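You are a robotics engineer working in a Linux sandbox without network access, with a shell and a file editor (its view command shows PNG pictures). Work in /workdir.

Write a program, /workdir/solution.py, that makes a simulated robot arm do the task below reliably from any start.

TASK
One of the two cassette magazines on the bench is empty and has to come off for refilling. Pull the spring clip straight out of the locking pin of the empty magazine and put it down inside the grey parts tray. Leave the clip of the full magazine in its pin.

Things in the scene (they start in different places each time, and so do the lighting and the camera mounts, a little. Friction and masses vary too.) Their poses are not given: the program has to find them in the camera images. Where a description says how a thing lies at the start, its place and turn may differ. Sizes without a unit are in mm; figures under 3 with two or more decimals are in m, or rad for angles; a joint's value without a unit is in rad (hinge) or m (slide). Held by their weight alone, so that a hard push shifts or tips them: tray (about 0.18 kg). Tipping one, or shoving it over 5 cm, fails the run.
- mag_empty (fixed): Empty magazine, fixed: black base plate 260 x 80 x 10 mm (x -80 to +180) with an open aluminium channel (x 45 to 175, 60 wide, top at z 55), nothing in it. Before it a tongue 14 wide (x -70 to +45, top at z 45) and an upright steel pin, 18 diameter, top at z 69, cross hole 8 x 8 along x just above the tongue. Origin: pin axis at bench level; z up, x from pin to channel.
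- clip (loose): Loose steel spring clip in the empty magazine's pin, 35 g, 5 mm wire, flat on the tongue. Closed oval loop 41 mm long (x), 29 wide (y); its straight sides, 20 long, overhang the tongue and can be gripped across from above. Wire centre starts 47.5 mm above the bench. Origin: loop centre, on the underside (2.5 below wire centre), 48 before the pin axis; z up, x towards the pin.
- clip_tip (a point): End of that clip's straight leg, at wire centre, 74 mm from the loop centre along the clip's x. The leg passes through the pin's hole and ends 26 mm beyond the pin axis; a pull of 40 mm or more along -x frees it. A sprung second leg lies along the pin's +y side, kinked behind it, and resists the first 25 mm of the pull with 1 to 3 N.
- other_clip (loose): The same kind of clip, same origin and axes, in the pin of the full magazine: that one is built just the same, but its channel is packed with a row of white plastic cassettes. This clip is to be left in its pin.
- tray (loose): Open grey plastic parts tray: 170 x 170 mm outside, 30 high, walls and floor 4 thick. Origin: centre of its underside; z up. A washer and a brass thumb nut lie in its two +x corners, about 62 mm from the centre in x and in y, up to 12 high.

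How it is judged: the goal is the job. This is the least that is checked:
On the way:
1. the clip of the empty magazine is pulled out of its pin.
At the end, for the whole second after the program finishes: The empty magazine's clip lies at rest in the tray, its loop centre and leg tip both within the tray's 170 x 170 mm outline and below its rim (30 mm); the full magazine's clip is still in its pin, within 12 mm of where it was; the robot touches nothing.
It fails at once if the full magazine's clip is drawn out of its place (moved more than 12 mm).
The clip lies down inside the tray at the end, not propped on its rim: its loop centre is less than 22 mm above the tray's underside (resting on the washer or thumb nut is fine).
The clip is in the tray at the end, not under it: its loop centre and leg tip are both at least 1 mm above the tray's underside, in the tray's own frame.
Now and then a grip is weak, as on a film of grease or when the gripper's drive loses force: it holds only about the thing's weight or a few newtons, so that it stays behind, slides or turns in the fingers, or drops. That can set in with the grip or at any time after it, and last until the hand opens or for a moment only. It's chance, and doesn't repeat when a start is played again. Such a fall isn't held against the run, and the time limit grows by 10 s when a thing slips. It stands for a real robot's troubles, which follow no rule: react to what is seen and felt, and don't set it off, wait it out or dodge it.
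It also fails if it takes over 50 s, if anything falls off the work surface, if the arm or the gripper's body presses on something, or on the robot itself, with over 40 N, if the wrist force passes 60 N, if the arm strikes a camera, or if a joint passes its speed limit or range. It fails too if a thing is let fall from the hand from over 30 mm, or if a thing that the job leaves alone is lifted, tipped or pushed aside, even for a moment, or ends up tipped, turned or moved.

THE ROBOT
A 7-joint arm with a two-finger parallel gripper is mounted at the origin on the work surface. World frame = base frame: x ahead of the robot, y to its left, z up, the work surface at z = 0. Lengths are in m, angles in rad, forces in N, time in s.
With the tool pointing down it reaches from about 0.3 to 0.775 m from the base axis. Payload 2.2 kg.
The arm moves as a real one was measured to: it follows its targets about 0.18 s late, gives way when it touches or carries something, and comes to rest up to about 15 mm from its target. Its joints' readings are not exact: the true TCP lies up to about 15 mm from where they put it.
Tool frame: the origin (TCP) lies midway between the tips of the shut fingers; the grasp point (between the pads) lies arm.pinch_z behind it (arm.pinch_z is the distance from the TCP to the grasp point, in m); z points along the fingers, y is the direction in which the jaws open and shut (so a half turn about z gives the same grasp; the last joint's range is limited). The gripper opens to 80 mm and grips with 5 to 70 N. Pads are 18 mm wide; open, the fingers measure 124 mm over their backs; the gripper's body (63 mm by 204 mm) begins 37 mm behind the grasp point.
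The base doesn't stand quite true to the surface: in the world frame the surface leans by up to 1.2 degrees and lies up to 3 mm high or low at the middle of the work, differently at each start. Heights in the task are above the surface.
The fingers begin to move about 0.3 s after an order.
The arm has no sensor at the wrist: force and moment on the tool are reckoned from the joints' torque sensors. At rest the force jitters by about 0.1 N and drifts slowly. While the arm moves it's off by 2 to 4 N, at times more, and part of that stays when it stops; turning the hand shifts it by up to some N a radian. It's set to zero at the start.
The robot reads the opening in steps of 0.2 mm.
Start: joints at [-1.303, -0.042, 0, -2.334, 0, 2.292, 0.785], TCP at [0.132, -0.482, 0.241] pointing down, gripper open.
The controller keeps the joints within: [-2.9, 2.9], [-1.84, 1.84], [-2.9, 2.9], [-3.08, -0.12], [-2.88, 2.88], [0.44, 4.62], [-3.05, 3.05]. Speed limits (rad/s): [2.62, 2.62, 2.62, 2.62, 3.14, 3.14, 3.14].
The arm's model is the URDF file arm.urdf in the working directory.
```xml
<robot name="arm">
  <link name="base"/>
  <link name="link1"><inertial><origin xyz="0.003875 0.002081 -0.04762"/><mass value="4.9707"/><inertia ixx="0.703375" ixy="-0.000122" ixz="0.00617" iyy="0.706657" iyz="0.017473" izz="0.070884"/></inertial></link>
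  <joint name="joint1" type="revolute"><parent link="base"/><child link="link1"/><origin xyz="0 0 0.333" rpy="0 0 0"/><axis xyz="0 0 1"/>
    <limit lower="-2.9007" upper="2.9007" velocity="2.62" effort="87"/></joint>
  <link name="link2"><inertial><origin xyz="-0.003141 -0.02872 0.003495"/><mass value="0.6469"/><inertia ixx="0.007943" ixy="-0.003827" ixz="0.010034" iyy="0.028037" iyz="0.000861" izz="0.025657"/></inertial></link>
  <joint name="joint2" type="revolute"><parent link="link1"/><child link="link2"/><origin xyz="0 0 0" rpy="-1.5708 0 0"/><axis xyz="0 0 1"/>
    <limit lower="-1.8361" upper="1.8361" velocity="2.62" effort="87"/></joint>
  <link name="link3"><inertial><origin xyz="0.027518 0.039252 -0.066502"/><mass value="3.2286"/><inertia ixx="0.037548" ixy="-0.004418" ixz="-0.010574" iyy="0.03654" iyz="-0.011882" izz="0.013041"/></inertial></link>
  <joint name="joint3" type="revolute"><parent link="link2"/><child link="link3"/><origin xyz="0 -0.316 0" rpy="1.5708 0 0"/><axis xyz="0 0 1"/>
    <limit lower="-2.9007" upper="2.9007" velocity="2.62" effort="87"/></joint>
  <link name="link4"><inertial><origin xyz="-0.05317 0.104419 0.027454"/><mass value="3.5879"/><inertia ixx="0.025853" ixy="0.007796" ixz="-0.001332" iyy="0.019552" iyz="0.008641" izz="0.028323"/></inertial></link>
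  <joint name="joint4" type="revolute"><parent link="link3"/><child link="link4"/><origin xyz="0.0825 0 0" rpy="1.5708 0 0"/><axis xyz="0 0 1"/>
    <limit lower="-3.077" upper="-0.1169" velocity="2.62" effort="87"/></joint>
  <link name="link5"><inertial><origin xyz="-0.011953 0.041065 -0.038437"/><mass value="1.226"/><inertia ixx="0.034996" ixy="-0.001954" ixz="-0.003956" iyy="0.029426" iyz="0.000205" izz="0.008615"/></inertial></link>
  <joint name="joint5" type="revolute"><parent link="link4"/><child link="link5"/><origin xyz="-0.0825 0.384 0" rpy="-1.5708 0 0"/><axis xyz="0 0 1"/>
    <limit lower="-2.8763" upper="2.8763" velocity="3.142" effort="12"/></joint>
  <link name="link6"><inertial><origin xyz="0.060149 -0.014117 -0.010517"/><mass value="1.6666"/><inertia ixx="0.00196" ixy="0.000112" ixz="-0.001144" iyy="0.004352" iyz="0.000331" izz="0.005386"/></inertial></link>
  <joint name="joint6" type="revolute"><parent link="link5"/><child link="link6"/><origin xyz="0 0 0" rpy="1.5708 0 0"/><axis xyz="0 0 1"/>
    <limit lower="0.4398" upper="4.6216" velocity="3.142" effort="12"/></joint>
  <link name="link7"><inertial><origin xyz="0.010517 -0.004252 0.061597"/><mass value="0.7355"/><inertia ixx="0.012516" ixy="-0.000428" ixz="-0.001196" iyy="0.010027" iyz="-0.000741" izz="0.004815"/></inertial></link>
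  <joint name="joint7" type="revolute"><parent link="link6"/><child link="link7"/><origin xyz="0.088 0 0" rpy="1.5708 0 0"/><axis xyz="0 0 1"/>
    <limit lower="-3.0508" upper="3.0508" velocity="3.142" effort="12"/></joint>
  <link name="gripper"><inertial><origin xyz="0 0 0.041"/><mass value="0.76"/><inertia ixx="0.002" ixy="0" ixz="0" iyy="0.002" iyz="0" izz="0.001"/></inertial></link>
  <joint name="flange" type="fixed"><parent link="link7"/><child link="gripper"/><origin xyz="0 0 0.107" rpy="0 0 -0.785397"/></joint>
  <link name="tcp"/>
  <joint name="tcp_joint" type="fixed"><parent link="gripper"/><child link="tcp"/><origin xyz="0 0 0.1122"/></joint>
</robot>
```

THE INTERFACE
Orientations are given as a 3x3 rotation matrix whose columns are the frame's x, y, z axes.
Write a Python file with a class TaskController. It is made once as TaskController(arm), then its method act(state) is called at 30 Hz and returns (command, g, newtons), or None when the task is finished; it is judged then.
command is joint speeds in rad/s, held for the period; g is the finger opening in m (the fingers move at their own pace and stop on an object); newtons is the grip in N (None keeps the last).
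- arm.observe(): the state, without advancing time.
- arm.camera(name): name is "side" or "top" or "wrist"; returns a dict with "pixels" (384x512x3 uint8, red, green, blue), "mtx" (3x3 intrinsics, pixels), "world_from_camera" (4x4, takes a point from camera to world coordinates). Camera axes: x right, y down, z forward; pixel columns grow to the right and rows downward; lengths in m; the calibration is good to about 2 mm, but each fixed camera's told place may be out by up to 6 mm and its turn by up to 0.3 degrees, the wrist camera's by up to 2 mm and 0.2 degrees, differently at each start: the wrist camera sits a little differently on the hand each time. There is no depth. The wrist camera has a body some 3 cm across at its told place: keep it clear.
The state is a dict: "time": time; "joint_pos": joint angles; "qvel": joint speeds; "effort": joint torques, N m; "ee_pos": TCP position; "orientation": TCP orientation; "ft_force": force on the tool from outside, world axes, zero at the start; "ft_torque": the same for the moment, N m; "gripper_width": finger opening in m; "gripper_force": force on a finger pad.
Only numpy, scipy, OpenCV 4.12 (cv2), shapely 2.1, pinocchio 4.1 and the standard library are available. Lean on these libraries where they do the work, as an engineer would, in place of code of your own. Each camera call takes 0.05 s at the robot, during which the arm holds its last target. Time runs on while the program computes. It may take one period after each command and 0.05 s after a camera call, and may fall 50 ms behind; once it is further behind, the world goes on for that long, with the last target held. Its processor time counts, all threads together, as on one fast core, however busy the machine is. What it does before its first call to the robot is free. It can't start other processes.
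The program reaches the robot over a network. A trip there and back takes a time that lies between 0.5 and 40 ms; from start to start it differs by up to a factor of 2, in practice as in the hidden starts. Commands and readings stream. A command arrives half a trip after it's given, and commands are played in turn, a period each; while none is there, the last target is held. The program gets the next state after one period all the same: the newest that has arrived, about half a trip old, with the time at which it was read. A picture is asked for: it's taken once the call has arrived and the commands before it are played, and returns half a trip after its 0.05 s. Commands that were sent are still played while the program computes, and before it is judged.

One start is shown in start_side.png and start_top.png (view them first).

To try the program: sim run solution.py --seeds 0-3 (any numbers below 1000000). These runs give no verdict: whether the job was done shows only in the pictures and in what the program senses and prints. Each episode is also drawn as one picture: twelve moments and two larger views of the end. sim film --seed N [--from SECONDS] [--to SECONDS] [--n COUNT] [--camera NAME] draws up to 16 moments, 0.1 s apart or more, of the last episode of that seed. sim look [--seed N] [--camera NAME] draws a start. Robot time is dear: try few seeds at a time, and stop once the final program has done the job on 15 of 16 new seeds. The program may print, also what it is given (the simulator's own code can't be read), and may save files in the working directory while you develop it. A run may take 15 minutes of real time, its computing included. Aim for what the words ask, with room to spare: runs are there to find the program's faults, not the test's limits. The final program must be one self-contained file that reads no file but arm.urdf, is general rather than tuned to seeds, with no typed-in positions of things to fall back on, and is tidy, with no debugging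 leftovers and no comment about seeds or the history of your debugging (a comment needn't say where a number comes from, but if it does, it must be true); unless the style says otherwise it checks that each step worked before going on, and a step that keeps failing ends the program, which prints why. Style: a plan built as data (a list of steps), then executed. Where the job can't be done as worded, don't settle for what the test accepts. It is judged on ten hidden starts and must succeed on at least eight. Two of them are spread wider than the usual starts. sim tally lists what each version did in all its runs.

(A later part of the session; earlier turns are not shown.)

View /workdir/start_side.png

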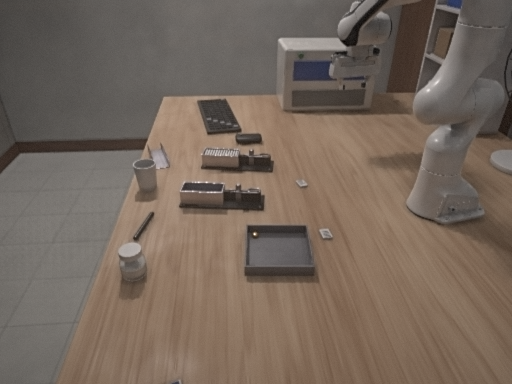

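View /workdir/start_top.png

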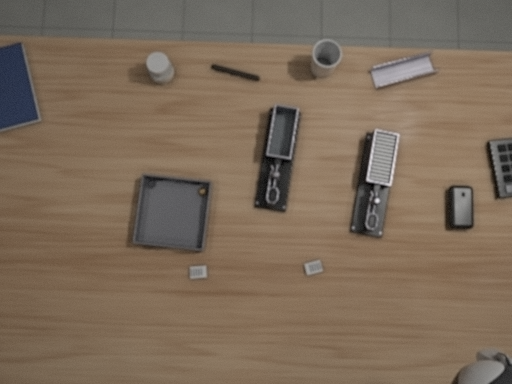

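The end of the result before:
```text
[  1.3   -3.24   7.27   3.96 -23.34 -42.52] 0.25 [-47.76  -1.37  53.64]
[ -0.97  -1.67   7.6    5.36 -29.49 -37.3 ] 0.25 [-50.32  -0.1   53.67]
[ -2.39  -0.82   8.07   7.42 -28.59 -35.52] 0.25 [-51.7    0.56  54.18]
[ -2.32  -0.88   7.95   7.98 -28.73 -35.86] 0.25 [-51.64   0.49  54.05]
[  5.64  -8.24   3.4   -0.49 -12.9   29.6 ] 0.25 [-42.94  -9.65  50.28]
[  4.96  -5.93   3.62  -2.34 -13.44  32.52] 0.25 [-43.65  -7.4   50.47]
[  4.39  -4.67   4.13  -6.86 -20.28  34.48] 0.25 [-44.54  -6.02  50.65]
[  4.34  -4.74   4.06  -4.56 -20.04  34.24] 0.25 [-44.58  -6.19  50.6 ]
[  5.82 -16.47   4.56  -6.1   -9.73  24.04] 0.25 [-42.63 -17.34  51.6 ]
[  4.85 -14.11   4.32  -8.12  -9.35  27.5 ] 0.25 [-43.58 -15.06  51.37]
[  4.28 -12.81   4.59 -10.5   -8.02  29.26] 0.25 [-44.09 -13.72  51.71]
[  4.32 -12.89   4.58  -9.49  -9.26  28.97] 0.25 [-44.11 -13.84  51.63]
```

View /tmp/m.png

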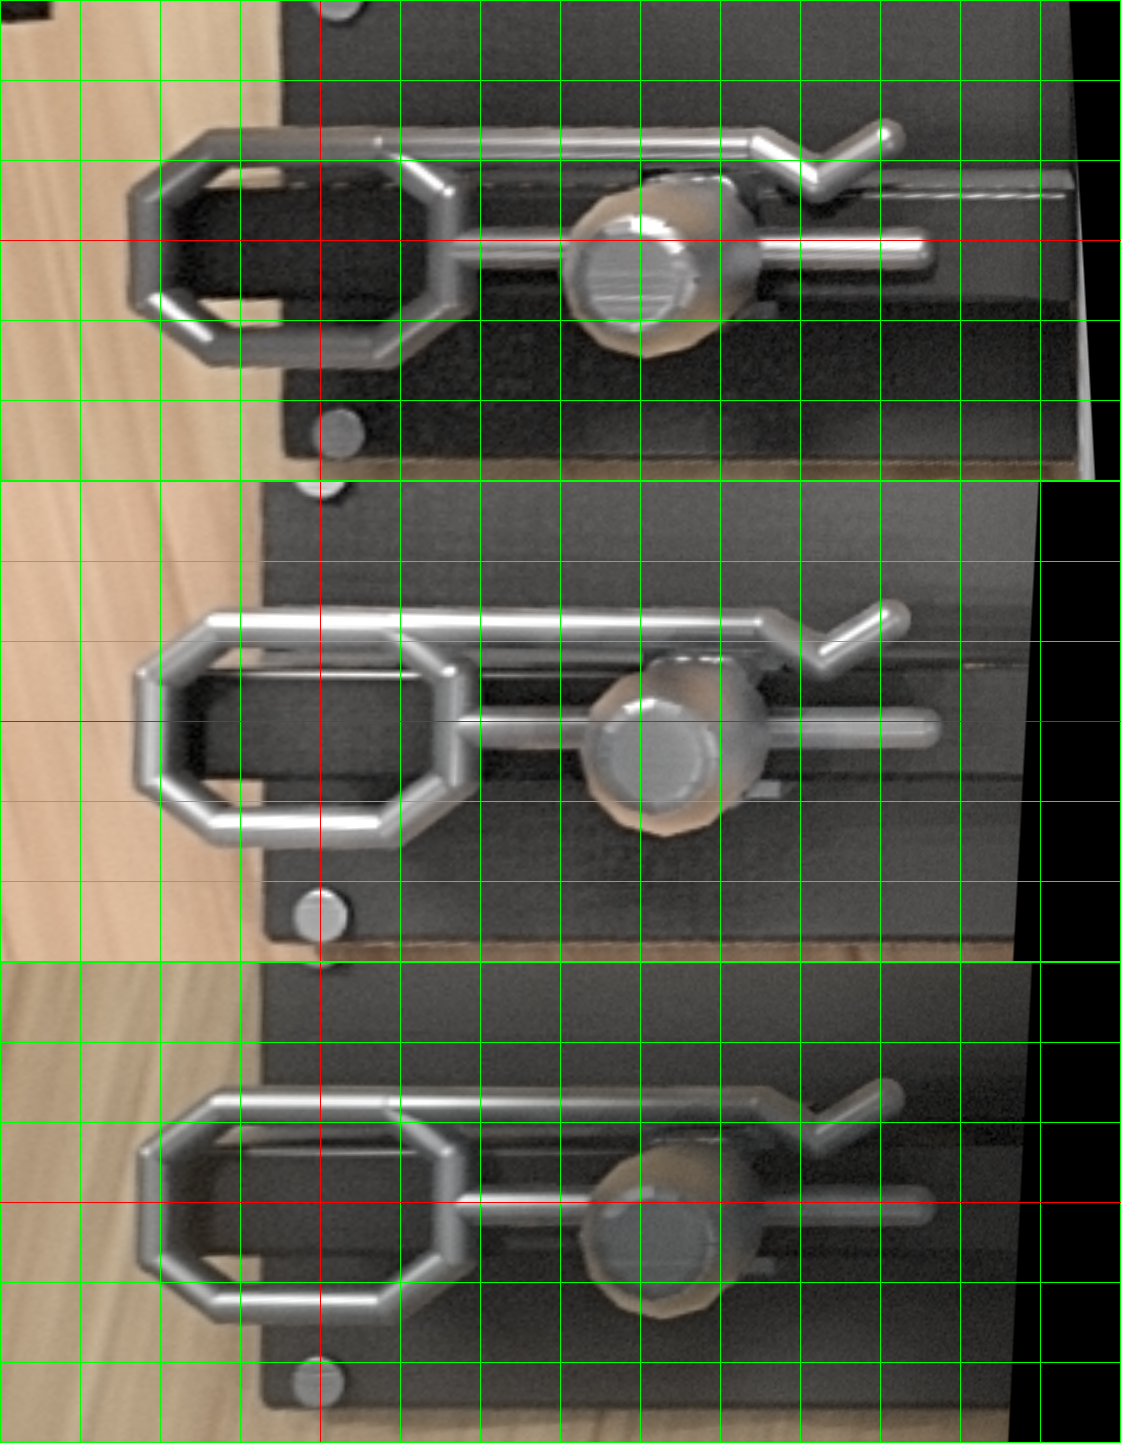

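```bash
cd /workdir; cat > dev/vis1.py <<'E'
import cv2
import numpy as np
from scipy.spatial.transform import Rotation

MM = 1e-3
WIRE_RADIUS = 2.5 * MM

def pose(x=0.0, y=0.0, z=0.0, yaw=0.0, pitch=0.0, roll=0.0):
    T = np.eye(4)
    T[:3, :3] = Rotation.from_euler("ZYX", [yaw, pitch, roll]).as_matrix()
    T[:3, 3] = x, y, z
    return T

def twists(d):
    d = np.atleast_2d(d)
    T = np.tile(np.eye(4), (len(d), 1, 1))
    T[:, :3, :3] = Rotation.from_rotvec(d[:, 3:]).as_matrix()
    T[:, :3, 3] = d[:, :3]
    return T

def apply(T, points):
    points = np.asarray(points, float)
    if T.ndim == 2:
        return points @ T[:3, :3].T + T[:3, 3]
    return points @ T[:, :3, :3].transpose(0, 2, 1) + T[:, None, :3, 3]

class Curve:
    def __init__(self, lines, z, spacing):
        points, tangents = [], []
        for line in lines:
            corners = np.c_[line, np.full(len(line), z)] * MM
            for a, b in zip(corners, corners[1:]):
                length = np.linalg.norm(b - a)
                n = round(length / (spacing * MM))
                points += [a + (b - a) * (i + 0.5) / n for i in range(n)]
                tangents += [(b - a) / length] * n
        self.points, self.tangents = np.array(points), np.array(tangents)

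CLIP_LINES = [[(10, 12), (-10, 12), (-18, 6.3), (-18, -6.3), (-10, -12), (10, -12), (18, -6.3), (18, 6.3), (12, 10.6)],
              [(21, 0), (74, 0)], [(12, 12), (55, 12), (62.2, 7.6), (70.5, 13.2)]]
CLIP = Curve(CLIP_LINES, 0, 2.5)
PLATE = Curve([[(178, 40), (-78, 40)], [(-80, 38), (-80, 18)], [(-80, -18), (-80, -38)], [(-78, -40), (178, -40)]], 10, 3)
RIM = Curve([[(85, 85), (-85, 85), (-85, -85), (85, -85), (85, 85)]], 30, 5)

def sample(image, uv):
    flat = np.asarray(uv, np.float32).reshape(-1, 2)
    padded = np.zeros((-(-len(flat) // 1024) * 1024, 2), np.float32)
    padded[:len(flat)] = flat
    out = cv2.remap(image, padded.reshape(-1, 1024, 2), None, cv2.INTER_LINEAR)
    return out.reshape(len(padded), -1)[:len(flat)].reshape(uv.shape[:-1] + image.shape[2:])

def gradients(features):
    return np.dstack([cv2.Sobel(features, cv2.CV_32F, 1, 0, scale=1 / 8), cv2.Sobel(features, cv2.CV_32F, 0, 1, scale=1 / 8)])

def edge_strength(g, nx, ny):
    across = np.hypot(g[..., 0] * nx + g[..., 2] * ny, g[..., 1] * nx + g[..., 3] * ny)
    along = np.hypot(g[..., 0] * ny - g[..., 2] * nx, g[..., 1] * ny - g[..., 3] * nx)
    e = np.maximum(across - along, 0)
    return e / (e + 0.06)

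class View:
    def __init__(self, shot):
        rgb = cv2.GaussianBlur(shot["pixels"].astype(np.float32), (0, 0), 0.7)
        self.focal = shot["mtx"][0][0]
        self.P = np.asarray(shot["mtx"]) @ np.linalg.inv(shot["world_from_camera"])[:3]
        self.grey = rgb.mean(axis=2)
        self.redness = rgb[..., 0] - rgb[..., 2]
        self.warmth = self.redness / (3 * self.grey + 20)
        self.features = np.dstack([np.log(self.grey + 25), 4 * self.warmth])
        self.gradients = gradients(self.features)

    def project(self, points):
        h = points @ self.P[:, :3].T + self.P[:, 3]
        return h[..., :2] / h[..., 2:], self.focal / h[..., 2]

    def trace(self, curve, T):
        uv, scale = self.project(apply(T, curve.points))
        t = self.project(apply(T, curve.points + MM * curve.tangents))[0] - uv
        t /= np.linalg.norm(t, axis=-1, keepdims=True) + 1e-9
        return uv, np.stack([-t[..., 1], t[..., 0]], axis=-1), scale

    def plan(self, image, corner, size, step):
        grid = np.array([[step, 0, 0], [0, step, 0], [0, 0, 0], [0, 0, 1]])
        return cv2.warpPerspective(image, self.P @ corner @ grid, size, flags=cv2.INTER_LINEAR | cv2.WARP_INVERSE_MAP, borderMode=cv2.BORDER_REPLICATE)

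    def wire(self, uv, normal, scale):
        side = normal * (WIRE_RADIUS * scale[..., None])
        a, b = (edge_strength(sample(self.gradients, uv + s * side), normal[..., 0], normal[..., 1]) for s in (1, -1))
        return np.sqrt(a * b)

    def outline(self, uv, normal, scale):
        out, ins = sample(self.redness, uv + 1.0 * normal), sample(self.redness, uv - 1.0 * normal)
        return np.maximum(out - ins, 0) / 30

def fit(views, curve, evidence, T0, sigma, reaches):
    d, weight = np.zeros(6), 4 / np.square(sigma)
    for reach in reaches:
        offsets = np.linspace(-reach, reach, 41 if reach < 20 else 81)
        poses = T0 @ twists(d + np.vstack([np.zeros(6), 1e-5 * np.eye(6)]))
        J, e, w = [], [], []
        for view in views:
            uv, normal, scale = view.trace(curve, poses)
            r = evidence(view, uv[0][:, None] + offsets[:, None] * normal[0][:, None], normal[0][:, None], scale[0][:, None])
            r = r * (1 - 0.3 * (offsets / reach) ** 2)
            J.append(((uv[1:] - uv[0]) * normal[0]).sum(-1).T / 1e-5)
            e.append(offsets[r.argmax(1)])
            w.append(np.minimum(r.max(1), 1))
        J, e, w = np.vstack(J), np.concatenate(e), np.concatenate(w)
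        x = np.zeros(6)
        for _ in range(6):
            k = w / (1 + ((e - J @ x) / max(reach / 6, 0.7)) ** 2)
            x = np.linalg.solve(J.T * k @ J + np.diag(weight), J.T * k @ e - weight * d)
        d = d + x
    T = T0 @ twists(d)[0]
    return T, float(np.mean([evidence(v, *v.trace(curve, T)).mean() for v in views]))
E
cat > dev/geo2.py <<'E'
import pickle,glob,sys,time
sys.path.insert(0,'dev');from vis1 import *
np.set_printoptions(precision=1,suppress=True)
for f in sorted(glob.glob('data/p1_*')):
    log,shots,M,tr=pickle.load(open(f,'rb'));w=[s for s in shots if s[0]=='wrist']
    V=[View(x[1]) for x in w]
    def show(n,T,s): 
        D=np.linalg.inv(M)@T;print(n,D[:3,3]*1000,Rotation.from_matrix(D[:3,:3]).as_rotvec()*1000,round(s,2))
    for i in ([0],[1],[2],[3],[0,1,2]):
        vs=[V[k] for k in i];t=time.time()
        T,s=fit(vs,PLATE,View.outline,M,[.02,.02,.02,.03,.03,.1],(40,30,15,8,4,4));T=T@pose(-.048,0,.0475);show(f'{i} plate',T,s)
        C,s=fit(vs,CLIP,View.wire,T,[.01,.01,.01,.02,.02,.1],(6,4,3,2,2));show(f'{i}  clip',C,s)
    print(time.time()-t)
    M=tr;show('tray',*fit([V[4]],RIM,View.outline,tr,[.02,.02,.02,.03,.03,.1],(40,30,15,8,4,4)))
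E
python3 dev/geo2.py
```

```text
[0] plate [-46.9  -1.3  54.1] [  2.1 -10.4 -41.3] 0.25
[0]  clip [-47.6  -1.5  59.8] [  2.  -11.3 -44.5] 0.58
[1] plate [-49.3  -0.1  54. ] [  3.2 -15.3 -35.5] 0.23
[1]  clip [-50.   -0.6  58.2] [  4.  -14.8 -42.6] 0.54
[2] plate [-51.    0.7  54.4] [  4.2 -20.  -35.7] 0.25
[2]  clip [-50.7   0.2  58.8] [  3.4 -19.6 -40.1] 0.5
[3] plate [-51.    0.5  54.4] [  6.2 -21.3 -35.1] 0.25
[3]  clip [-50.3   0.3  59.1] [  5.4 -22.9 -39.7] 0.48
[0, 1, 2] plate [-49.1  -0.1  54.3] [ 12.9 -11.1 -39.7] 0.19
[0, 1, 2]  clip [-49.   -0.9  56.4] [ 12.7  -7.6 -40.9] 0.41
0.02693653106689453
tray [ 9.3 -5.4  9.6] [ -0.6 -25.  -13.5] 0.4
[0] plate [-42.4  -9.6  50.5] [-1.3 -6.  28.5] 0.27
[0]  clip [-42.9  -9.1  55. ] [-1.6 -6.9 23.9] 0.53
[1] plate [-43.2  -7.4  50.7] [-2.  -9.9 32.8] 0.26
[1]  clip [-44.5  -7.9  52.7] [-1.7 -9.1 32. ] 0.52
[2] plate [-43.8  -6.1  51. ] [ -4.6 -12.4  33.8] 0.27
[2]  clip [-43.9  -6.4  54.2] [ -3.7 -12.   36.7] 0.48
[3] plate [-44.1  -6.2  50.9] [ -2.7 -15.6  33.9] 0.28
[3]  clip [-44.1  -6.6  53.4] [ -2.9 -15.8  33.9] 0.48
[0, 1, 2] plate [-42.3  -7.3  51.3] [ 6.7  4.1 28.1] 0.19
[0, 1, 2]  clip [-46.2  -9.3  45.9] [ 6.   7.  44.6] 0.39
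0.023927927017211914
tray [ 9.1 -5.8 10.7] [ -5.3 -17.2  -0.7] 0.47
[0] plate [-42.2 -17.4  51.8] [-2.5 -3.  23.1] 0.18
[0]  clip [-43.2 -16.7  54.7] [-2.9 -2.5 18.1] 0.48
[1] plate [-43.3 -15.1  51.6] [-5.1 -4.5 26.6] 0.17
[1]  clip [-46.  -16.5  49.5] [-3.5 -1.3 34.9] 0.46
[2] plate [-43.9 -13.8  51.7] [-7.7 -6.5 28.2] 0.18
[2]  clip [-46.2 -15.3  50. ] [-6.9 -3.4 38.3] 0.44
[3] plate [-43.8 -13.9  51.7] [-6.6 -5.  27.8] 0.19
[3]  clip [-46.1 -15.7  48. ] [-8.3 -5.2 38.5] 0.44
[0, 1, 2] plate [-43.3 -15.   51.2] [ 3.1  3.2 20.7] 0.13
[0, 1, 2]  clip [-47.  -17.2  46. ] [ 2.8  7.8 35.6] 0.38
0.02371525764465332
tray [ 12.1 -15.4   8.5] [-19.7  -2.4  23.1] 0.38
```

```bash
cd /workdir; cat > solution.py <<'E'
"""Pull the spring clip out of the empty magazine's pin and lay it in the parts tray.

The top camera gives the layout; the wrist camera then measures each thing relative to
the hand, which cancels most of the arm's own error. The job is the list PLAN at the end
of the file. Every step checks its result and names the step to resume from if it fails.
Poses are 4x4 matrices; lengths are in m unless they are scaled by MM.
"""
from collections import Counter, deque
from dataclasses import dataclass
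from typing import Callable

import cv2
import numpy as np
import pinocchio as pin
from scipy.spatial.transform import Rotation

MM = 1e-3
DT = 1 / 30
inv = np.linalg.inv


class StepFailed(Exception):
    """A step's check did not pass."""


class ClipLost(StepFailed):
    """The clip is not in the fingers and has to be found again."""


# ---------------------------------------------------------------- geometry

def pose(x=0.0, y=0.0, z=0.0, yaw=0.0, pitch=0.0, roll=0.0):
    T = np.eye(4)
    T[:3, :3] = Rotation.from_euler("ZYX", [yaw, pitch, roll]).as_matrix()
    T[:3, 3] = x, y, z
    return T


def displacements(rows):
    """Poses from rows of (shift, rotation vector)."""
    rows = np.atleast_2d(rows)
    T = np.tile(np.eye(4), (len(rows), 1, 1))
    T[:, :3, :3] = Rotation.from_rotvec(rows[:, 3:]).as_matrix()
    T[:, :3, 3] = rows[:, :3]
    return T


def grid(*axes):
    return np.stack(np.meshgrid(*axes, indexing="ij"), axis=-1).reshape(-1, len(axes))


def apply(T, points):
    """Transform points by one pose or by a stack of poses."""
    points = np.asarray(points, float)
    if T.ndim == 2:
        return points @ T[:3, :3].T + T[:3, 3]
    return points @ T[:, :3, :3].transpose(0, 2, 1) + T[:, None, :3, 3]


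def heading(T):
    return np.arctan2(T[1, 0], T[0, 0])


def wrap(angle):
    return (angle + np.pi) % (2 * np.pi) - np.pi


class Curve:
    """Polylines at one height, given in mm, sampled into points with tangents."""

    def __init__(self, lines, height, spacing):
        points, tangents = [], []
        for line in lines:
            corners = np.c_[line, np.full(len(line), height)]
            for a, b in zip(corners, corners[1:]):
                length = np.linalg.norm(b - a)
                count = round(length / spacing)
                points += [a + (b - a) * (i + 0.5) / count for i in range(count)]
                tangents += [(b - a) / length] * count
        self.points, self.tangents = np.array(points) * MM, np.array(tangents)


# The clip's wire centre line; its frame is at the loop centre, in the plane of that line.
CLIP = Curve([[(10, 12), (-10, 12), (-18, 6.3), (-18, -6.3), (-10, -12), (10, -12),
               (18, -6.3), (18, 6.3), (12, 10.6)],
              [(21, 0), (74, 0)],
              [(12, 12), (55, 12), (62.2, 7.6), (70.5, 13.2)]], 0, 2.5)
CLIP_TIP = np.array([74 * MM, 0, 0])
CLIP_MIDDLE = np.array([27 * MM, 0, 0])
CLIP_SEAT = pose(x=-48 * MM, z=47.5 * MM)      # in its magazine's frame
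WIRE_RADIUS = 2.5 * MM
LOOP_WIDTH = 29 * MM
PIN_RADIUS = 9 * MM

# Outlines against the bench, anticlockwise from above.
PLATE = Curve([[(178, 40), (-78, 40)], [(-80, 38), (-80, 18)],
               [(-80, -18), (-80, -38)], [(-78, -40), (178, -40)]], 10, 3)
RIM = Curve([[(85, 85), (-85, 85), (-85, -85), (85, -85), (85, 85)]], 30, 5)
TRAY_INSIDE = 81 * MM
TRAY_FLOOR = 4 * MM

# A "hand" pose has its origin at the TCP, z up and x towards the wrist camera.
HAND_TO_TOOL = pose(roll=np.pi)


# ---------------------------------------------------------------- vision

def sample(image, uv):
    """Bilinear look-up of an array of pixel positions; zero outside the image."""
    flat = uv.reshape(-1, 2)
    padded = np.zeros((-(-len(flat) // 1024) * 1024, 2), np.float32)
    padded[:len(flat)] = flat
    values = cv2.remap(image, padded.reshape(-1, 1024, 2), None, cv2.INTER_LINEAR)
    return values.reshape(len(padded), -1)[:len(flat)].reshape(uv.shape[:-1] + image.shape[2:])


def gradients(features):
    return np.dstack([cv2.Sobel(features, cv2.CV_32F, dx, 1 - dx, scale=1 / 8) for dx in (1, 0)])


def edge_strength(g, nx, ny):
    """0..1: how clearly brightness or colour changes along (nx, ny), in either sense."""
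    across = np.sqrt((g[..., 0] * nx + g[..., 2] * ny) ** 2 + (g[..., 1] * nx + g[..., 3] * ny) ** 2)
    along = np.sqrt((g[..., 0] * ny - g[..., 2] * nx) ** 2 + (g[..., 1] * ny - g[..., 3] * nx) ** 2)
    excess = np.maximum(across - along, 0)
    return excess / (excess + 0.06)


class View:
    """One calibrated picture. The wood is warm in colour; all the parts are neutral."""

    def __init__(self, pixels, mtx, world_from_camera):
        rgb = cv2.GaussianBlur(pixels.astype(np.float32), (0, 0), 0.7)
        self.focal = mtx[0][0]
        self.P = np.asarray(mtx) @ inv(world_from_camera)[:3]
        self.grey = (rgb[..., 0] + rgb[..., 1] + rgb[..., 2]) / 3
        self.redness = rgb[..., 0] - rgb[..., 2]
        self.warmth = self.redness / (3 * self.grey + 20)
        self.features = np.dstack([np.log(self.grey + 25), 4 * self.warmth])
        self.gradients = gradients(self.features)

    def project(self, points):
        """Pixel positions, and pixels per metre there."""
        h = points @ self.P[:, :3].T + self.P[:, 3]
        return h[..., :2] / h[..., 2:], self.focal / h[..., 2]

    def trace(self, curve, T):
        """A posed curve in the picture: pixel positions, unit normals, pixels per metre."""
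        uv, scale = self.project(apply(T, curve.points))
        t = self.project(apply(T, curve.points + MM * curve.tangents))[0] - uv
        t /= np.linalg.norm(t, axis=-1, keepdims=True) + 1e-9
        return uv, np.stack([-t[..., 1], t[..., 0]], axis=-1), scale

    def rectify(self, image, corner, size, step):
        """Resample an image onto the xy plane of the pose corner: columns x, rows y."""
        cells = np.array([[step, 0, 0], [0, step, 0], [0, 0, 0], [0, 0, 1]])
        return cv2.warpPerspective(image, self.P @ corner @ cells, size,
                                   flags=cv2.INTER_LINEAR | cv2.WARP_INVERSE_MAP)

    def wire(self, uv, normal, scale):
        """Evidence of two parallel edges, a wire's thickness apart."""
        side = normal * (WIRE_RADIUS * scale[..., None])
        a, b = (edge_strength(sample(self.gradients, uv + s * side), normal[..., 0], normal[..., 1])
                for s in (1, -1))
        return np.sqrt(a * b)

    def outline(self, uv, normal, scale):
        """Evidence of a step from a neutral part to the wood beside it."""
        inside, outside = sample(self.redness, uv - normal), sample(self.redness, uv + normal)
        in_picture = (inside != 0) & (outside != 0)
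        return in_picture * np.maximum(outside - inside, 0) / 30


def fit_curve(view, curve, evidence, guess, sigma, reaches):
    """Robust edge fit of a pose, with prior spread sigma about the guess.

    Each round looks `reach` pixels to either side of the curve. Returns the pose and the
    share of the curve's points in the picture that ended on an edge.
    """
    d, prior = np.zeros(6), 4 / np.square(sigma)
    for reach in reaches:
        offsets = np.linspace(-reach, reach, 41 if reach < 20 else 101)
        nudged = guess @ displacements(d + np.vstack([np.zeros(6), 1e-5 * np.eye(6)]))
        uv, normal, scale = view.trace(curve, nudged)
        J = ((uv[1:] - uv[0]) * normal[0]).sum(axis=-1).T / 1e-5
        uv, normal, scale = uv[0][:, None], normal[0][:, None], scale[0][:, None]
        response = evidence(view, uv + offsets[:, None] * normal, normal, scale)
        response *= 1 - 0.3 * (offsets / reach) ** 2
        miss, strength = offsets[response.argmax(axis=1)], np.minimum(response.max(axis=1), 1)
        x = np.zeros(6)
        for _ in range(6):
            w = strength / (1 + ((miss - J @ x) / max(reach / 6, 0.7)) ** 2)
            x = np.linalg.solve(J.T * w @ J + np.diag(prior), J.T * w @ miss - prior * d)
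        d = d + x
    seen = sample(view.grey, uv[:, 0]) > 0
    matched = seen & (np.abs(miss - J @ x) < 1.5) & (strength > 0.08)
    return guess @ displacements(d)[0], matched.sum() / max(seen.sum(), 30)


def fit_outline(view, curve, guess):
    """Refine a rough pose of the plate or the tray, from several starting points."""
    sigma = [0.02, 0.02, 0.02, 0.025, 0.025, 0.1]
    starts = [guess @ pose(x * MM, y * MM) for x, y in ((0, 0), (15, 0), (-15, 0), (0, 15), (0, -15))]
    fits = [fit_curve(view, curve, View.outline, T, sigma, (35, 25, 15, 8, 4, 4)) for T in starts]
    return max(fits, key=lambda fit: fit[1])


def clip_scores(view, poses):
    return view.wire(*view.trace(CLIP, poses)).mean(axis=-1)


def refine_clip(view, guess, sigma, rounds=8, count=120):
    """Cross-entropy search for the best-matching clip pose near a guess."""
    rng = np.random.default_rng(0)
    mean, spread = np.zeros(6), np.diag(np.square(sigma))
    centred, back = guess @ pose(*CLIP_MIDDLE), pose(*-CLIP_MIDDLE)
    for _ in range(rounds):
        tries = np.vstack([mean, rng.multivariate_normal(mean, spread, count, method="cholesky")])
        poses = centred @ displacements(tries) @ back
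        scores = clip_scores(view, poses)
        best = np.argsort(-scores)[:count // 8]
        mean = tries[best].mean(axis=0)
        spread = 0.7 * np.cov(tries[best].T) + 0.3 * spread
    return poses[best[0]], scores[best[0]]


def find_rectangles(view, neutral, half_size, height, yaws, count):
    """The best places in reach for a neutral rectangle with wood around it."""
    step, margin, corner = 5 * MM, 12 * MM, pose(0.15, -0.65, height)
    plan = view.rectify(neutral, corner, (150, 260), step)
    cells = int((np.hypot(*half_size) + margin) / step) + 2
    x, y = np.meshgrid(*[np.arange(-cells, cells + 1) * step] * 2)
    scores = []
    for yaw in yaws:
        c, s = np.cos(yaw), np.sin(yaw)
        outside = np.maximum(abs(c * x + s * y) - half_size[0], abs(c * y - s * x) - half_size[1])
        body = np.clip(0.5 - outside / step, 0, 1)
        ring = np.clip(0.5 - (outside - margin) / step, 0, 1) - body
        scores.append(cv2.filter2D(plan, -1, body / body.sum() - ring / ring.sum()))
    scores = np.array(scores)
    best = scores.max(axis=0)
    rows, columns = np.indices(best.shape)
    best[np.hypot(corner[0, 3] + columns * step, corner[1, 3] + rows * step) > 0.87] = -1
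    found = []
    for _ in range(count):
        row, column = np.unravel_index(best.argmax(), best.shape)
        yaw = yaws[scores[:, row, column].argmax()]
        found.append((corner @ pose(column * step, row * step, -height, yaw), best[row, column]))
        best[np.hypot(rows - row, columns - column) * step < 0.08] = -1
    return found


def channel_profile(view, magazine):
    """Brightness along the channel's middle, in 1 mm steps, as far as it is in the picture."""
    strip = view.rectify(view.grey, magazine @ pose(0.057, -0.014, 0.055), (105, 29), MM)
    return strip[:, strip.min(axis=0) > 0].mean(axis=0)


def ribbing(profile):
    """Relative depth of the stripes that a row of cassettes makes in a channel profile."""
    smooth = cv2.GaussianBlur(profile[None], (0, 0), 4)[0]
    return np.median(np.abs(profile - smooth) / smooth)


def survey_bench(view):
    """Both magazines (the emptier-looking one first) and the tray, from the top camera."""
    wood = view.rectify(np.dstack([view.warmth, view.grey]), pose(0.3, -0.4), (45, 80), 0.01)
    warmth, grey = np.median(wood, axis=(0, 1))
    neutral = np.clip(np.maximum((0.75 - view.warmth / warmth) / 0.4,
                                 (0.45 - view.grey / grey) / 0.1), 0, 1).astype(np.float32)
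    plates = find_rectangles(view, neutral, (0.13, 0.04), 0.015, np.radians(range(-90, 90, 3)), 2)
    trays = find_rectangles(view, neutral, (0.085, 0.085), 0.025, np.radians(range(-45, 45, 3)), 1)
    if min(score for _, score in plates + trays) < 0.45:
        raise StepFailed("the top camera does not show two magazines and a tray")
    channel = grid(np.linspace(0.045, 0.175, 14), np.linspace(-0.03, 0.03, 13), [0.055])
    magazines = [max((plate @ pose(yaw=turn) @ pose(x=-0.05) for turn in (0, np.pi)),
                     key=lambda T: sample(view.grey, view.project(apply(T, channel))[0]).mean())
                 for plate, _ in plates]
    profiles = [channel_profile(view, T) for T in magazines]
    fullness = [p.mean() * (ribbing(p) + 0.01) for p in profiles]
    return [magazines[i] for i in np.argsort(fullness)], trays[0][0]


def find_clip_on_tongue(view, magazine):
    """The clip in its pin, seated or partly drawn."""
    rows = grid(np.arange(-46, 7, 1.0) * MM, np.arange(-4, 5, 1.0) * MM, [0], [0], [0], [-0.08, -0.04, 0, 0.04, 0.08])
    poses = magazine @ CLIP_SEAT @ displacements(rows)
    guess = poses[clip_scores(view, poses).argmax()]
    return refine_clip(view, guess, [MM, 0.7 * MM, 0.5 * MM, 0.005, 0.005, 0.015], rounds=5)


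def find_clip_in_hand(view, grasp):
    """The clip between the pads, where it may have slid, or turned about the jaws' axis."""
    best = None, 0.0
    for slide, pitches in ((8, np.arange(-6, 7, 3)), (22, np.arange(-20, 121, 5))):
        rows = grid(np.arange(-slide, slide + 1, 2) * MM, [0], np.arange(-10, 9, 3) * MM,
                    [0], np.radians(pitches), [0])
        for flip in (0, np.pi):
            poses = grasp @ displacements(rows) @ pose(roll=flip)
            guess = poses[clip_scores(view, poses).argmax()]
            found = refine_clip(view, guess, [1.5 * MM, MM, 2 * MM, 0.05, 0.05, 0.02], rounds=6)
            best = max(best, found, key=lambda fit: fit[1])
        if best[1] > 0.3:
            break
    return best


def find_loose_clips(view, centre, reach, heights):
    """Clip poses and scores, best first, within reach of the pose centre.

    A template of the wire is slid over level planes at the given heights; the best
    matches are then refined in all six degrees of freedom.
    """
    step, directions = 1.25 * MM, 16
    border = 42
    cells = 2 * int(reach / step)
    size = cells + 2 * border
    seeds = []
    for height in heights:
        corner = centre @ pose(-size * step / 2, -size * step / 2, height)
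        g = gradients(view.rectify(view.features, corner, (size, size), step))
        bars = []
        for angle in np.arange(directions) * np.pi / directions:
            normal = np.array([-np.sin(angle), np.cos(angle)], np.float32)
            edges = edge_strength(g, *normal)
            a, b = (cv2.warpAffine(edges, np.c_[np.eye(2), s * normal * WIRE_RADIUS / step], (size, size))
                    for s in (1, -1))
            bar = cv2.dilate(np.sqrt(a * b), np.ones((3, 3), np.uint8))
            bars.append((255 * bar).astype(np.uint16))
        for yaw, flip in grid(np.radians(range(0, 360, 6)), [0, np.pi]):
            turned = pose(yaw=yaw, roll=flip) @ pose(*-CLIP_MIDDLE)
            offsets = np.round(apply(turned, CLIP.points[::2])[:, :2] / step).astype(int) + border
            t = CLIP.tangents[::2] @ turned[:3, :3].T
            slots = np.round(np.arctan2(t[:, 1], t[:, 0]) / np.pi * directions).astype(int) % directions
            votes = np.zeros((cells, cells), np.uint16)
            for (x, y), slot in zip(offsets, slots):
                votes += bars[slot][y:y + cells, x:x + cells]
            for _ in range(2):
                _, most, _, (x, y) = cv2.minMaxLoc(votes)
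                seeds.append((most, corner @ pose((x + border) * step, (y + border) * step) @ turned))
                cv2.circle(votes, (x, y), 30, 0, -1)
    seeds.sort(key=lambda seed: -seed[0])
    fits = [refine_clip(view, T, [1.5 * MM, 1.5 * MM, 4 * MM, 0.15, 0.1, 0.04]) for _, T in seeds[:6]]
    return sorted(fits, key=lambda fit: -fit[1])


# ---------------------------------------------------------------- motion

class Robot:
    """Cartesian motion and gripping. Methods that take time are generators of commands."""

    LOWER = np.array([-2.9, -1.84, -2.9, -3.08, -2.88, 0.44, -3.05]) + 0.06
    UPPER = np.array([2.9, 1.84, 2.9, -0.12, 2.88, 4.62, 3.05]) - 0.06
    SPEED = 0.7 * np.array([2.62, 2.62, 2.62, 2.62, 3.14, 3.14, 3.14])
    STICTION = np.array([4, 7, 0, 11, 0, 11, 22]) * 1e-3    # rad by which a joint stops short
    LAG = 7                                                 # periods from command to reading
    MAX_FORCE = 25.0

    def __init__(self, arm):
        self.arm = arm
        self.model = pin.buildModelFromUrdf("arm.urdf")
        self.data = self.model.createData()
        self.tcp = self.model.getFrameId("tcp")
        self.state = None
        self.opening, self.grip_force = 0.08, 40.0
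        self.holding = False
        self.camera_shift = 0.0

    def sense(self, state):
        first = self.state is None
        self.state = state
        if first:
            self.sent = np.array(state["joint_pos"])
            self.stop_here()

    def stop_here(self):
        """Make the arm's present place its goal, so that it stops pressing."""
        self.q = np.array(self.state["joint_pos"])
        self.recent = deque([self.q] * self.LAG, maxlen=self.LAG)
        self.slack, self.trim = np.zeros(7), np.zeros(7)

    def forward(self, q):
        pin.framesForwardKinematics(self.model, self.data, q)
        return self.data.oMf[self.tcp].homogeneous @ HAND_TO_TOOL

    @property
    def hand(self):
        return self.forward(np.array(self.state["joint_pos"]))

    @property
    def width(self):
        return self.state["gripper_width"]

    @property
    def force(self):
        return np.array(self.state["ft_force"])

    def error(self, goal, q):
        T = self.forward(q)
        return np.r_[goal[:3, 3] - T[:3, 3], pin.log3(goal[:3, :3] @ T[:3, :3].T)]

    def joint_step(self, q, error):
        """Joint change that removes a pose error; joint 3 stays put, fixing the elbow."""
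        J = pin.computeFrameJacobian(self.model, self.data, q, self.tcp, pin.LOCAL_WORLD_ALIGNED)
        J[:, 2] = 0
        return J.T @ np.linalg.solve(J @ J.T + 1e-4 * np.eye(6), error)

    def inverse(self, goal, q):
        for _ in range(40):
            error = self.error(goal, q)
            if np.abs(error).max() < 1e-5:
                break
            q = np.clip(q + np.clip(self.joint_step(q, error), -0.3, 0.3), self.LOWER, self.UPPER)
        if np.abs(error).max() > 3e-3:
            raise StepFailed(f"the hand cannot reach {goal[:3, 3].round(3)}")
        return q

    def tick(self, q):
        """One period towards q, with friction fed forward and a trim at low speed."""
        measured = np.array(self.state["joint_pos"])
        if np.abs(q - self.recent[0]).max() < 0.05:
            error = self.error(self.forward(self.recent[0]), measured)
            self.trim = np.clip(self.trim + 3.0 * DT * self.joint_step(measured, error), -0.03, 0.03)
        else:
            self.trim *= 0.9
        self.slack = np.clip(self.slack + (q - self.q) / 0.003, -1, 1)
        self.q = q
        self.recent.append(q)
        target = q + self.slack * self.STICTION + self.trim
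        speed = np.clip((target - self.sent) / DT, -1.2 * self.SPEED, 1.2 * self.SPEED)
        self.sent = self.sent + speed * DT
        yield speed, self.opening, self.grip_force
        if self.holding and self.width < 3 * MM:
            self.holding = False
            raise ClipLost("the clip slipped out of the fingers")

    def wait(self, seconds):
        for _ in range(round(seconds / DT)):
            yield from self.tick(self.q)

    def settle(self, tolerance=1.2 * MM, seconds=1.0):
        """Wait until the hand rests at its goal, or for `seconds` after the lag."""
        yield from self.wait(self.LAG * DT)
        for _ in range(round(seconds / DT)):
            error = self.error(self.forward(self.q), np.array(self.state["joint_pos"]))
            near = max(np.linalg.norm(error[:3]), 0.08 * np.linalg.norm(error[3:])) < tolerance
            if near and np.abs(self.state["qvel"]).max() < 0.02:
                break
            yield from self.tick(self.q)

    def joint_path(self, goal, via, fractions):
        """Joint angles along a Bezier curve; the hand turns the way joint 7 has room for."""
        start = self.forward(self.q)
        bearing = np.arctan2(goal[1, 3], goal[0, 3]) - np.arctan2(start[1, 3], start[0, 3])
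        turn = wrap(heading(goal) - heading(start))
        last_joint = self.q[6] + bearing - turn
        turn += last_joint - wrap(last_joint)
        tilt = pin.log3(start[:3, :3].T @ pose(yaw=-turn)[:3, :3] @ goal[:3, :3])
        path, q = [], self.q
        for s in fractions:
            points = np.array([start[:3, 3], *via, goal[:3, 3]])
            while len(points) > 1:
                points = (1 - s) * points[:-1] + s * points[1:]
            T = pose(*points[0], yaw=s * turn)
            T[:3, :3] = T[:3, :3] @ start[:3, :3] @ pin.exp3(s * tilt)
            q = self.inverse(T, q)
            path.append(q)
        return np.array(path), start

    def move(self, goal, speed, via=(), touch=None):
        """Move smoothly to a hand pose at a mean speed.

        With `touch`, stop as soon as the hand is pushed up by that many newtons, and
        return True if it was.
        """
        fractions = np.linspace(0, 1, 25)
        path, start = self.joint_path(goal, via, fractions)
        length = np.linalg.norm(np.diff([start[:3, 3], *via, goal[:3, 3]], axis=0), axis=1).sum()
        joint_time = (np.abs(np.diff(path, axis=0)) / self.SPEED).max() * (len(path) - 1)
        duration = max(length / speed, 1.6 * joint_time, 1.5 * np.sqrt(length), 0.2)
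        phase = np.linspace(0, np.pi, int(duration / DT) + 2)[1:]
        progress = np.r_[(1 - np.cos(phase)) / 2, np.ones(self.LAG + 2 if touch else 0)]
        rest = self.force
        for s in progress:
            yield from self.tick(np.array([np.interp(s, fractions, joint) for joint in path.T]))
            push = self.force - rest
            if touch and push[2] > touch:
                self.stop_here()
                return True
            if np.linalg.norm(push) > self.MAX_FORCE:
                self.stop_here()
                raise StepFailed("the hand met an unexpected force")
        return False

    def set_fingers(self, opening):
        """Order an opening and wait until the fingers have stopped."""
        self.opening = opening
        widths = deque(maxlen=4)
        for period in range(60):
            yield from self.tick(self.q)
            widths.append(self.width)
            if abs(self.width - opening) < MM or (period > 15 and np.ptp(widths) < 0.3 * MM):
                break

    def look(self, camera="wrist"):
        shot = self.arm.camera(camera)
        T = np.array(shot["world_from_camera"])
        if camera == "wrist":
            T[:3, 3] += self.camera_shift * self.hand[:3, 1]
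        return View(shot["pixels"], shot["mtx"], T)

    def centre_camera(self):
        """Measure the wrist camera's sideways mounting error on the open fingers' pads."""
        view = self.look()
        across = np.arange(-60, 60.01, 0.1) * MM
        points = grid([9 * MM], across, np.linspace(1.5, 3.0, 4) * MM)
        grey = sample(view.grey, view.project(apply(self.hand, points))[0]).reshape(len(across), -1)
        slope = np.gradient(np.log(grey.mean(axis=1) + 10))
        edges = [across[np.argmin(np.where(abs(across - side * self.width / 2) < 4 * MM, side * slope, 1))]
                 for side in (1, -1)]
        if abs(edges[0] - edges[1] - self.width) < 4 * MM:
            self.camera_shift -= np.clip(np.mean(edges), -2.5 * MM, 2.5 * MM)


# ---------------------------------------------------------------- the job

TRAVEL_HEIGHT = 0.165      # a clip hanging from the fingers still clears the pins
FAST, CARRY, SLOW, CREEP = 0.35, 0.25, 0.08, 0.025
OPENING = 48 * MM
CLIP_SEEN = 0.3            # least score of a true match of the wire
OUTLINE_SEEN = 0.5


class Job:
    """What is known about the scene, and the steps that act on it."""

    def __init__(self, robot):
        self.robot = robot
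        self.magazine = self.other = self.tray = self.clip = None
        self.in_pin = True
        self.held = None       # the clip's pose in the hand's frame

    def grasp_point(self):
        return self.robot.hand @ pose(z=self.robot.arm.pinch_z)

    def rise(self, height):
        hand = self.robot.hand
        if hand[2, 3] < height - 0.01:
            yield from self.robot.move(pose(z=height - hand[2, 3]) @ hand, FAST)

    def look_from(self, goal):
        yield from self.robot.move(goal, FAST)
        yield from self.robot.settle(4 * MM, 0.4)
        return self.robot.look()

    def measure_magazine(self, view):
        found, support = fit_outline(view, PLATE, self.magazine)
        print("plate", support, (inv(self.magazine) @ found)[:3, 3].round(4))
        if support < OUTLINE_SEEN:
            raise StepFailed("the wrist camera does not show the magazine's plate")
        shift = pose(*(found[:3, 3] - self.magazine[:3, 3]))
        self.magazine, self.other, self.tray = found, shift @ self.other, shift @ self.tray

    def survey(self):
        yield from self.robot.wait(DT)
        self.robot.centre_camera()
        print("shift", self.robot.camera_shift)
        (self.magazine, self.other), self.tray = survey_bench(self.robot.look("top"))

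    def confirm_empty(self):
        view = yield from self.look_from(self.magazine @ pose(x=0.02, z=0.19))
        self.measure_magazine(view)
        profile = channel_profile(view, self.magazine)
        print("ribbing", len(profile), ribbing(profile))
        if ribbing(profile) > 0.03:
            self.magazine, self.other = self.other, self.magazine
            raise StepFailed("this magazine holds cassettes")

    def locate_clip(self):
        self.robot.opening = OPENING
        view = yield from self.look_from(self.magazine @ pose(x=-0.05, z=0.09))
        self.measure_magazine(view)
        self.clip, score = find_clip_on_tongue(view, self.magazine)
        print("clip", score, (inv(self.magazine) @ self.clip)[:3, 3].round(4))
        if score < CLIP_SEEN:
            raise StepFailed("the clip is not on the tongue")

    def grip_clip(self):
        robot = self.robot
        x, y, _ = apply(inv(self.magazine), self.clip[:3, 3])
        goal = self.magazine @ pose(x, y, CLIP_SEAT[2, 3] - robot.arm.pinch_z + 3 * MM)
        yield from robot.move(goal @ pose(z=0.025), SLOW)
        if (yield from robot.move(goal, SLOW / 2, touch=6)):
            raise StepFailed("the fingers met something on the way down")
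        yield from robot.settle()
        print("at grasp", robot.error(goal, robot.state["joint_pos"]).round(4))
        yield from robot.set_fingers(0)
        print("width", robot.width, robot.force)
        if abs(robot.width - LOOP_WIDTH) > 3 * MM:
            raise StepFailed("the fingers did not close on the loop")
        robot.holding = True
        robot.look()

    def pull_clip(self):
        robot = self.robot
        axis = self.magazine[:3, 0]
        yield from robot.move(pose(*(-0.052 * axis)) @ robot.forward(robot.q), 0.035)
        yield from robot.settle(3 * MM, 0.3)
        clip, score = find_clip_in_hand(robot.look(), self.grasp_point())
        print("held", score, (inv(self.grasp_point()) @ clip)[:3, [0, 3]].T.round(4), apply(inv(self.magazine) @ clip, CLIP_TIP))

    def carry_clip(self):
        robot = self.robot
        yaw = heading(self.tray) + np.pi / 2 * round(wrap(heading(robot.hand) - heading(self.tray)) / (np.pi / 2))
        self.tray = pose(*self.tray[:3, 3], yaw=yaw)
        yield from self.rise(TRAVEL_HEIGHT)
        yield from robot.move(self.tray @ pose(x=-0.015, z=TRAVEL_HEIGHT), CARRY)
        yield from robot.settle(4 * MM, 0.4)
        view = robot.look()
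        found, support = fit_outline(view, RIM, self.tray)
        print("tray", support, (inv(self.tray) @ found)[:3, 3].round(4))
        self.tray = found
        clip, score = find_clip_in_hand(view, self.grasp_point())
        print("held", score, (inv(self.grasp_point()) @ clip)[:3, [0, 3]].T.round(4))

    def lay_down(self):
        robot = self.robot
        spot = self.tray @ pose(x=-CLIP_MIDDLE[0], z=TRAY_FLOOR)
        yield from robot.move(spot @ pose(z=0.015), CARRY / 2)
        yield from robot.settle(3 * MM, 0.2)
        touched = yield from robot.move(spot @ pose(z=-0.015), CREEP, touch=4)
        print("touch", touched, (inv(spot) @ robot.hand)[:3, 3].round(4))
        robot.holding = False
        yield from robot.set_fingers(OPENING)

    def verify(self):
        view = yield from self.look_from(self.tray @ pose(x=-0.015, z=0.12))
        fits = find_loose_clips(view, self.tray, 0.08, [TRAY_FLOOR + WIRE_RADIUS])
        print("final", [round(s, 2) for _, s in fits], (inv(self.tray) @ fits[0][0])[:3, 3].round(4))


PLAN = [Job.survey, Job.confirm_empty, Job.locate_clip, Job.grip_clip, Job.pull_clip, Job.carry_clip, Job.lay_down, Job.verify]


def execute(job):
    for step in PLAN:
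        try:
            yield from step(job)
        except StepFailed as e:
            print(step.__name__, e)
            return
        print(step.__name__, round(job.robot.state["time"], 1))


class TaskController:
    def __init__(self, arm):
        cv2.setNumThreads(1)
        self.robot = Robot(arm)
        self.commands = execute(Job(self.robot))

    def act(self, state):
        self.robot.sense(state)
        return next(self.commands, None)
E
cat > dev/wrap.py <<'E'

import pickle as _p, time as _t
_Base = TaskController
class _Arm:
    def __init__(s, arm, o): s.a=arm; s.o=o; s.pinch_z=arm.pinch_z
    def camera(s, n):
        r=s.a.camera(n); s.o.shots.append((n,r,s.o.robot.state,s.o.snapshot())); return r
class TaskController(_Base):
    def __init__(s, arm):
        s.shots=[]; s.log=[]; s.name=f'data/r_{_t.time_ns()}.pkl'
        global Job
        s.jobs=[]; init=Job.__init__
        def keep(j,*a): init(j,*a); s.jobs.append(j)
        Job.__init__=keep
        super().__init__(_Arm(arm,s)); Job.__init__=init; s.job=s.jobs[0]
        print(s.name)
    def snapshot(s): return {k:v for k,v in vars(s.job).items() if k!='robot'}|{'shift':s.robot.camera_shift}
    def inject(s,st,r): return r
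    def act(s, st):
        try: r=super().act(st)
        except Exception:
            _p.dump((s.log,s.shots),open(s.name,'wb')); raise
        s.log.append((st,s.robot.q.copy(),s.robot.forward(s.robot.q),s.robot.opening))
        if r is None or 49.5<st['time']<49.6: _p.dump((s.log,s.shots),open(s.name,'wb'))
        return r and s.inject(st,r)
E
cat > dev/t_survey.py <<'E'
import sys,glob,pickle;sys.path.insert(0,'.')
from solution import *
for f in sorted(glob.glob('data/s0_*')):
    d=pickle.load(open(f,'rb'));v=View(**d['top']);m,t=survey_bench(v)
    print([(T[:2,3].round(2).tolist(),int(channel_profile(v,T).mean()),round(float(ribbing(channel_profile(v,T))),3)) for T in m],t[:2,3].round(2))
E
python3 dev/t_survey.py; cat solution.py dev/wrap.py > dev/run.py; sim run dev/run.py --seeds 0-2
```

```text
[([0.62, 0.07], 74, 0.006), ([0.61, 0.31], 131, 0.016)] [ 0.68 -0.2 ]
[([0.52, -0.26], 78, 0.003), ([0.65, 0.26], 141, 0.019)] [ 0.55 -0.08]
[([0.63, 0.25], 58, 0.004), ([0.6, -0.29], 126, 0.017)] [ 0.68 -0.02]
[([0.6, 0.33], 94, 0.003), ([0.6, -0.31], 129, 0.017)] [0.7 0. ]
[([0.56, -0.09], 63, 0.005), ([0.53, 0.25], 141, 0.023)] [ 0.62 -0.32]
[([0.46, -0.16], 66, 0.004), ([0.52, -0.03], 140, 0.016)] [0.63 0.22]
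[([0.66, -0.22], 77, 0.004), ([0.61, 0.01], 138, 0.015)] [0.51 0.2 ]
[([0.58, -0.25], 85, 0.004), ([0.57, 0.3], 148, 0.015)] [ 0.55 -0.02]
[([0.57, 0.3], 72, 0.002), ([0.6, -0.02], 141, 0.015)] [ 0.6  -0.34]
[([0.48, -0.21], 68, 0.003), ([0.64, 0.27], 136, 0.017)] [0.68 0.04]
[([0.5, -0.3], 78, 0.004), ([0.63, 0.26], 139, 0.012)] [0.7  0.05]
[([0.58, -0.23], 81, 0.003), ([0.67, 0.25], 143, 0.016)] [0.48 0.05]
[([0.45, 0.16], 67, 0.003), ([0.54, -0.01], 128, 0.017)] [ 0.64 -0.3 ]
[([0.53, -0.15], 80, 0.004), ([0.54, 0.29], 144, 0.023)] [0.57 0.04]
[([0.5, -0.05], 78, 0.004), ([0.62, 0.24], 141, 0.02)] [ 0.66 -0.22]
[([0.54, 0.23], 84, 0.003), ([0.58, -0.02], 144, 0.016)] [ 0.48 -0.2 ]
seed 0: ran (16.65 s, 0.63 s of it while the program computed)
  peaks (forces smoothed over 0.04 s; joint_speed as a share of its limit): {'wrist_N': 10.92, 'joint_speed': 0.42}
  printed:
    data/r_1799214120536382797.pkl
    shift -0.0023500000000008896
    survey 0.0
    plate 1.0 [-0.0001 -0.013   0.0034]
    ribbing 66 0.004897778
    confirm_empty 2.3
    plate 1.0 [-0.0013  0.0049  0.0002]
    clip 0.46818869733269475 [-0.0479 -0.0002  0.0492]
    locate_clip 3.5
    at grasp [-0.0021  0.0021  0.0019  0.001   0.0021  0.0018]
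    width 0.02826 [-4.07526797 -0.51810902  0.75134027]
    grip_clip 6.7
    held 0.32335541180194816 [[ 0.8238  0.0173 -0.5666]
     [ 0.0091 -0.0014  0.0055]] [-3.14447488e-02 -3.65194412e-05  1.45993716e-02]
    pull_clip 8.5
    tray 0.9489795918367347 [ 0.0129 -0.0016  0.0069]
    held 0.33731118776067726 [[-5.940e-01  1.070e-02 -8.044e-01]
     [ 1.380e-02 -6.000e-04 -9.500e-03]]
    carry_clip 10.7
    touch True [-0.0031  0.0007 -0.0017]
    lay_down 14.0
    final [np.float64(0.59), np.float64(0.59), np.float64(0.59), np.float64(0.34), np.float64(0.34), np.float64(0.33)] [-0.0267 -0.0137  0.0037]
    verify 15.2
seed 1: ran (17.68 s, 0.23 s of it while the program computed)
  peaks (forces smoothed over 0.04 s; joint_speed as a share of its limit): {'wrist_N': 8.52, 'joint_speed': 0.48}
  printed:
    data/r_1799214120342407938.pkl
    shift -0.0015000000000008756
    survey 0.0
    plate 1.0 [ 0.0058 -0.0142  0.0039]
    ribbing 58 0.010870842
    confirm_empty 3.1
    plate 1.0 [-0.0018  0.0048 -0.0002]
    clip 0.44032951180144986 [-0.0485 -0.0001  0.0487]
    locate_clip 4.3
    at grasp [-0.0046  0.0008  0.      0.0003  0.0079  0.0033]
    width 0.027788999999999998 [0.69722878 4.36744511 0.65769591]
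    grip_clip 7.6
    held 0.4877646378047345 [[9.998e-01 2.040e-02 6.100e-03]
     [7.000e-04 4.000e-04 2.100e-03]] [-0.02764114  0.00236924  0.05454632]
    pull_clip 9.4
    tray 0.9595959595959596 [ 0.006  -0.0088  0.0042]
    held 0.4463516779975384 [[ 9.998e-01  1.550e-02 -8.400e-03]
     [ 1.300e-03  9.000e-04  2.900e-03]]
    carry_clip 11.8
    touch True [-0.0015  0.0001 -0.001 ]
    lay_down 15.1
    final [np.float64(0.48), np.float64(0.48), np.float64(0.47), np.float64(0.46), np.float64(0.33), np.float64(0.3)] [-0.0206 -0.0093  0.0077]
    verify 16.2
seed 2: ran (18.92 s, 0.45 s of it while the program computed)
  peaks (forces smoothed over 0.04 s; joint_speed as a share of its limit): {'wrist_N': 8.9, 'joint_speed': 0.43}
  printed:
    data/r_1799214120518108934.pkl
    shift 0.0025
    survey 0.0
    plate 1.0 [0.0059 0.0012 0.0081]
    ribbing 57 0.00609035
    confirm_empty 3.9
    plate 0.98 [-0.0047  0.0043  0.0001]
    clip 0.5195178140325695 [-0.0489 -0.0005  0.0495]
    locate_clip 5.2
    at grasp [-0.003  -0.0014  0.0007 -0.0023  0.0046  0.003 ]
    width 0.027946 [-0.61550932  0.54790733 -0.01022342]
    grip_clip 8.4
    held 0.3592628007252777 [[ 0.9904 -0.0304 -0.1352]
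     [-0.0064  0.0012 -0.004 ]] [-0.03585719 -0.00175399  0.03659842]
    pull_clip 10.5
    tray 0.9595959595959596 [ 0.0079 -0.0085  0.0013]
    held 0.2945165141514626 [[ 0.9909 -0.0348 -0.1298]
     [-0.0071  0.0013 -0.005 ]]
    carry_clip 13.0
    touch True [-0.0034 -0.0007 -0.0006]
    lay_down 16.3
    final [np.float64(0.54), np.float64(0.54), np.float64(0.54), np.float64(0.52), np.float64(0.35), np.float64(0.34)] [-0.0269  0.003   0.0033]
    verify 17.5
seed 0 drawn, picture: /workdir/pics/film_22_0.png
seed 1 drawn, picture: /workdir/pics/film_22_1.png
seed 2 drawn, picture: /workdir/pics/film_22_2.png
3 run
```

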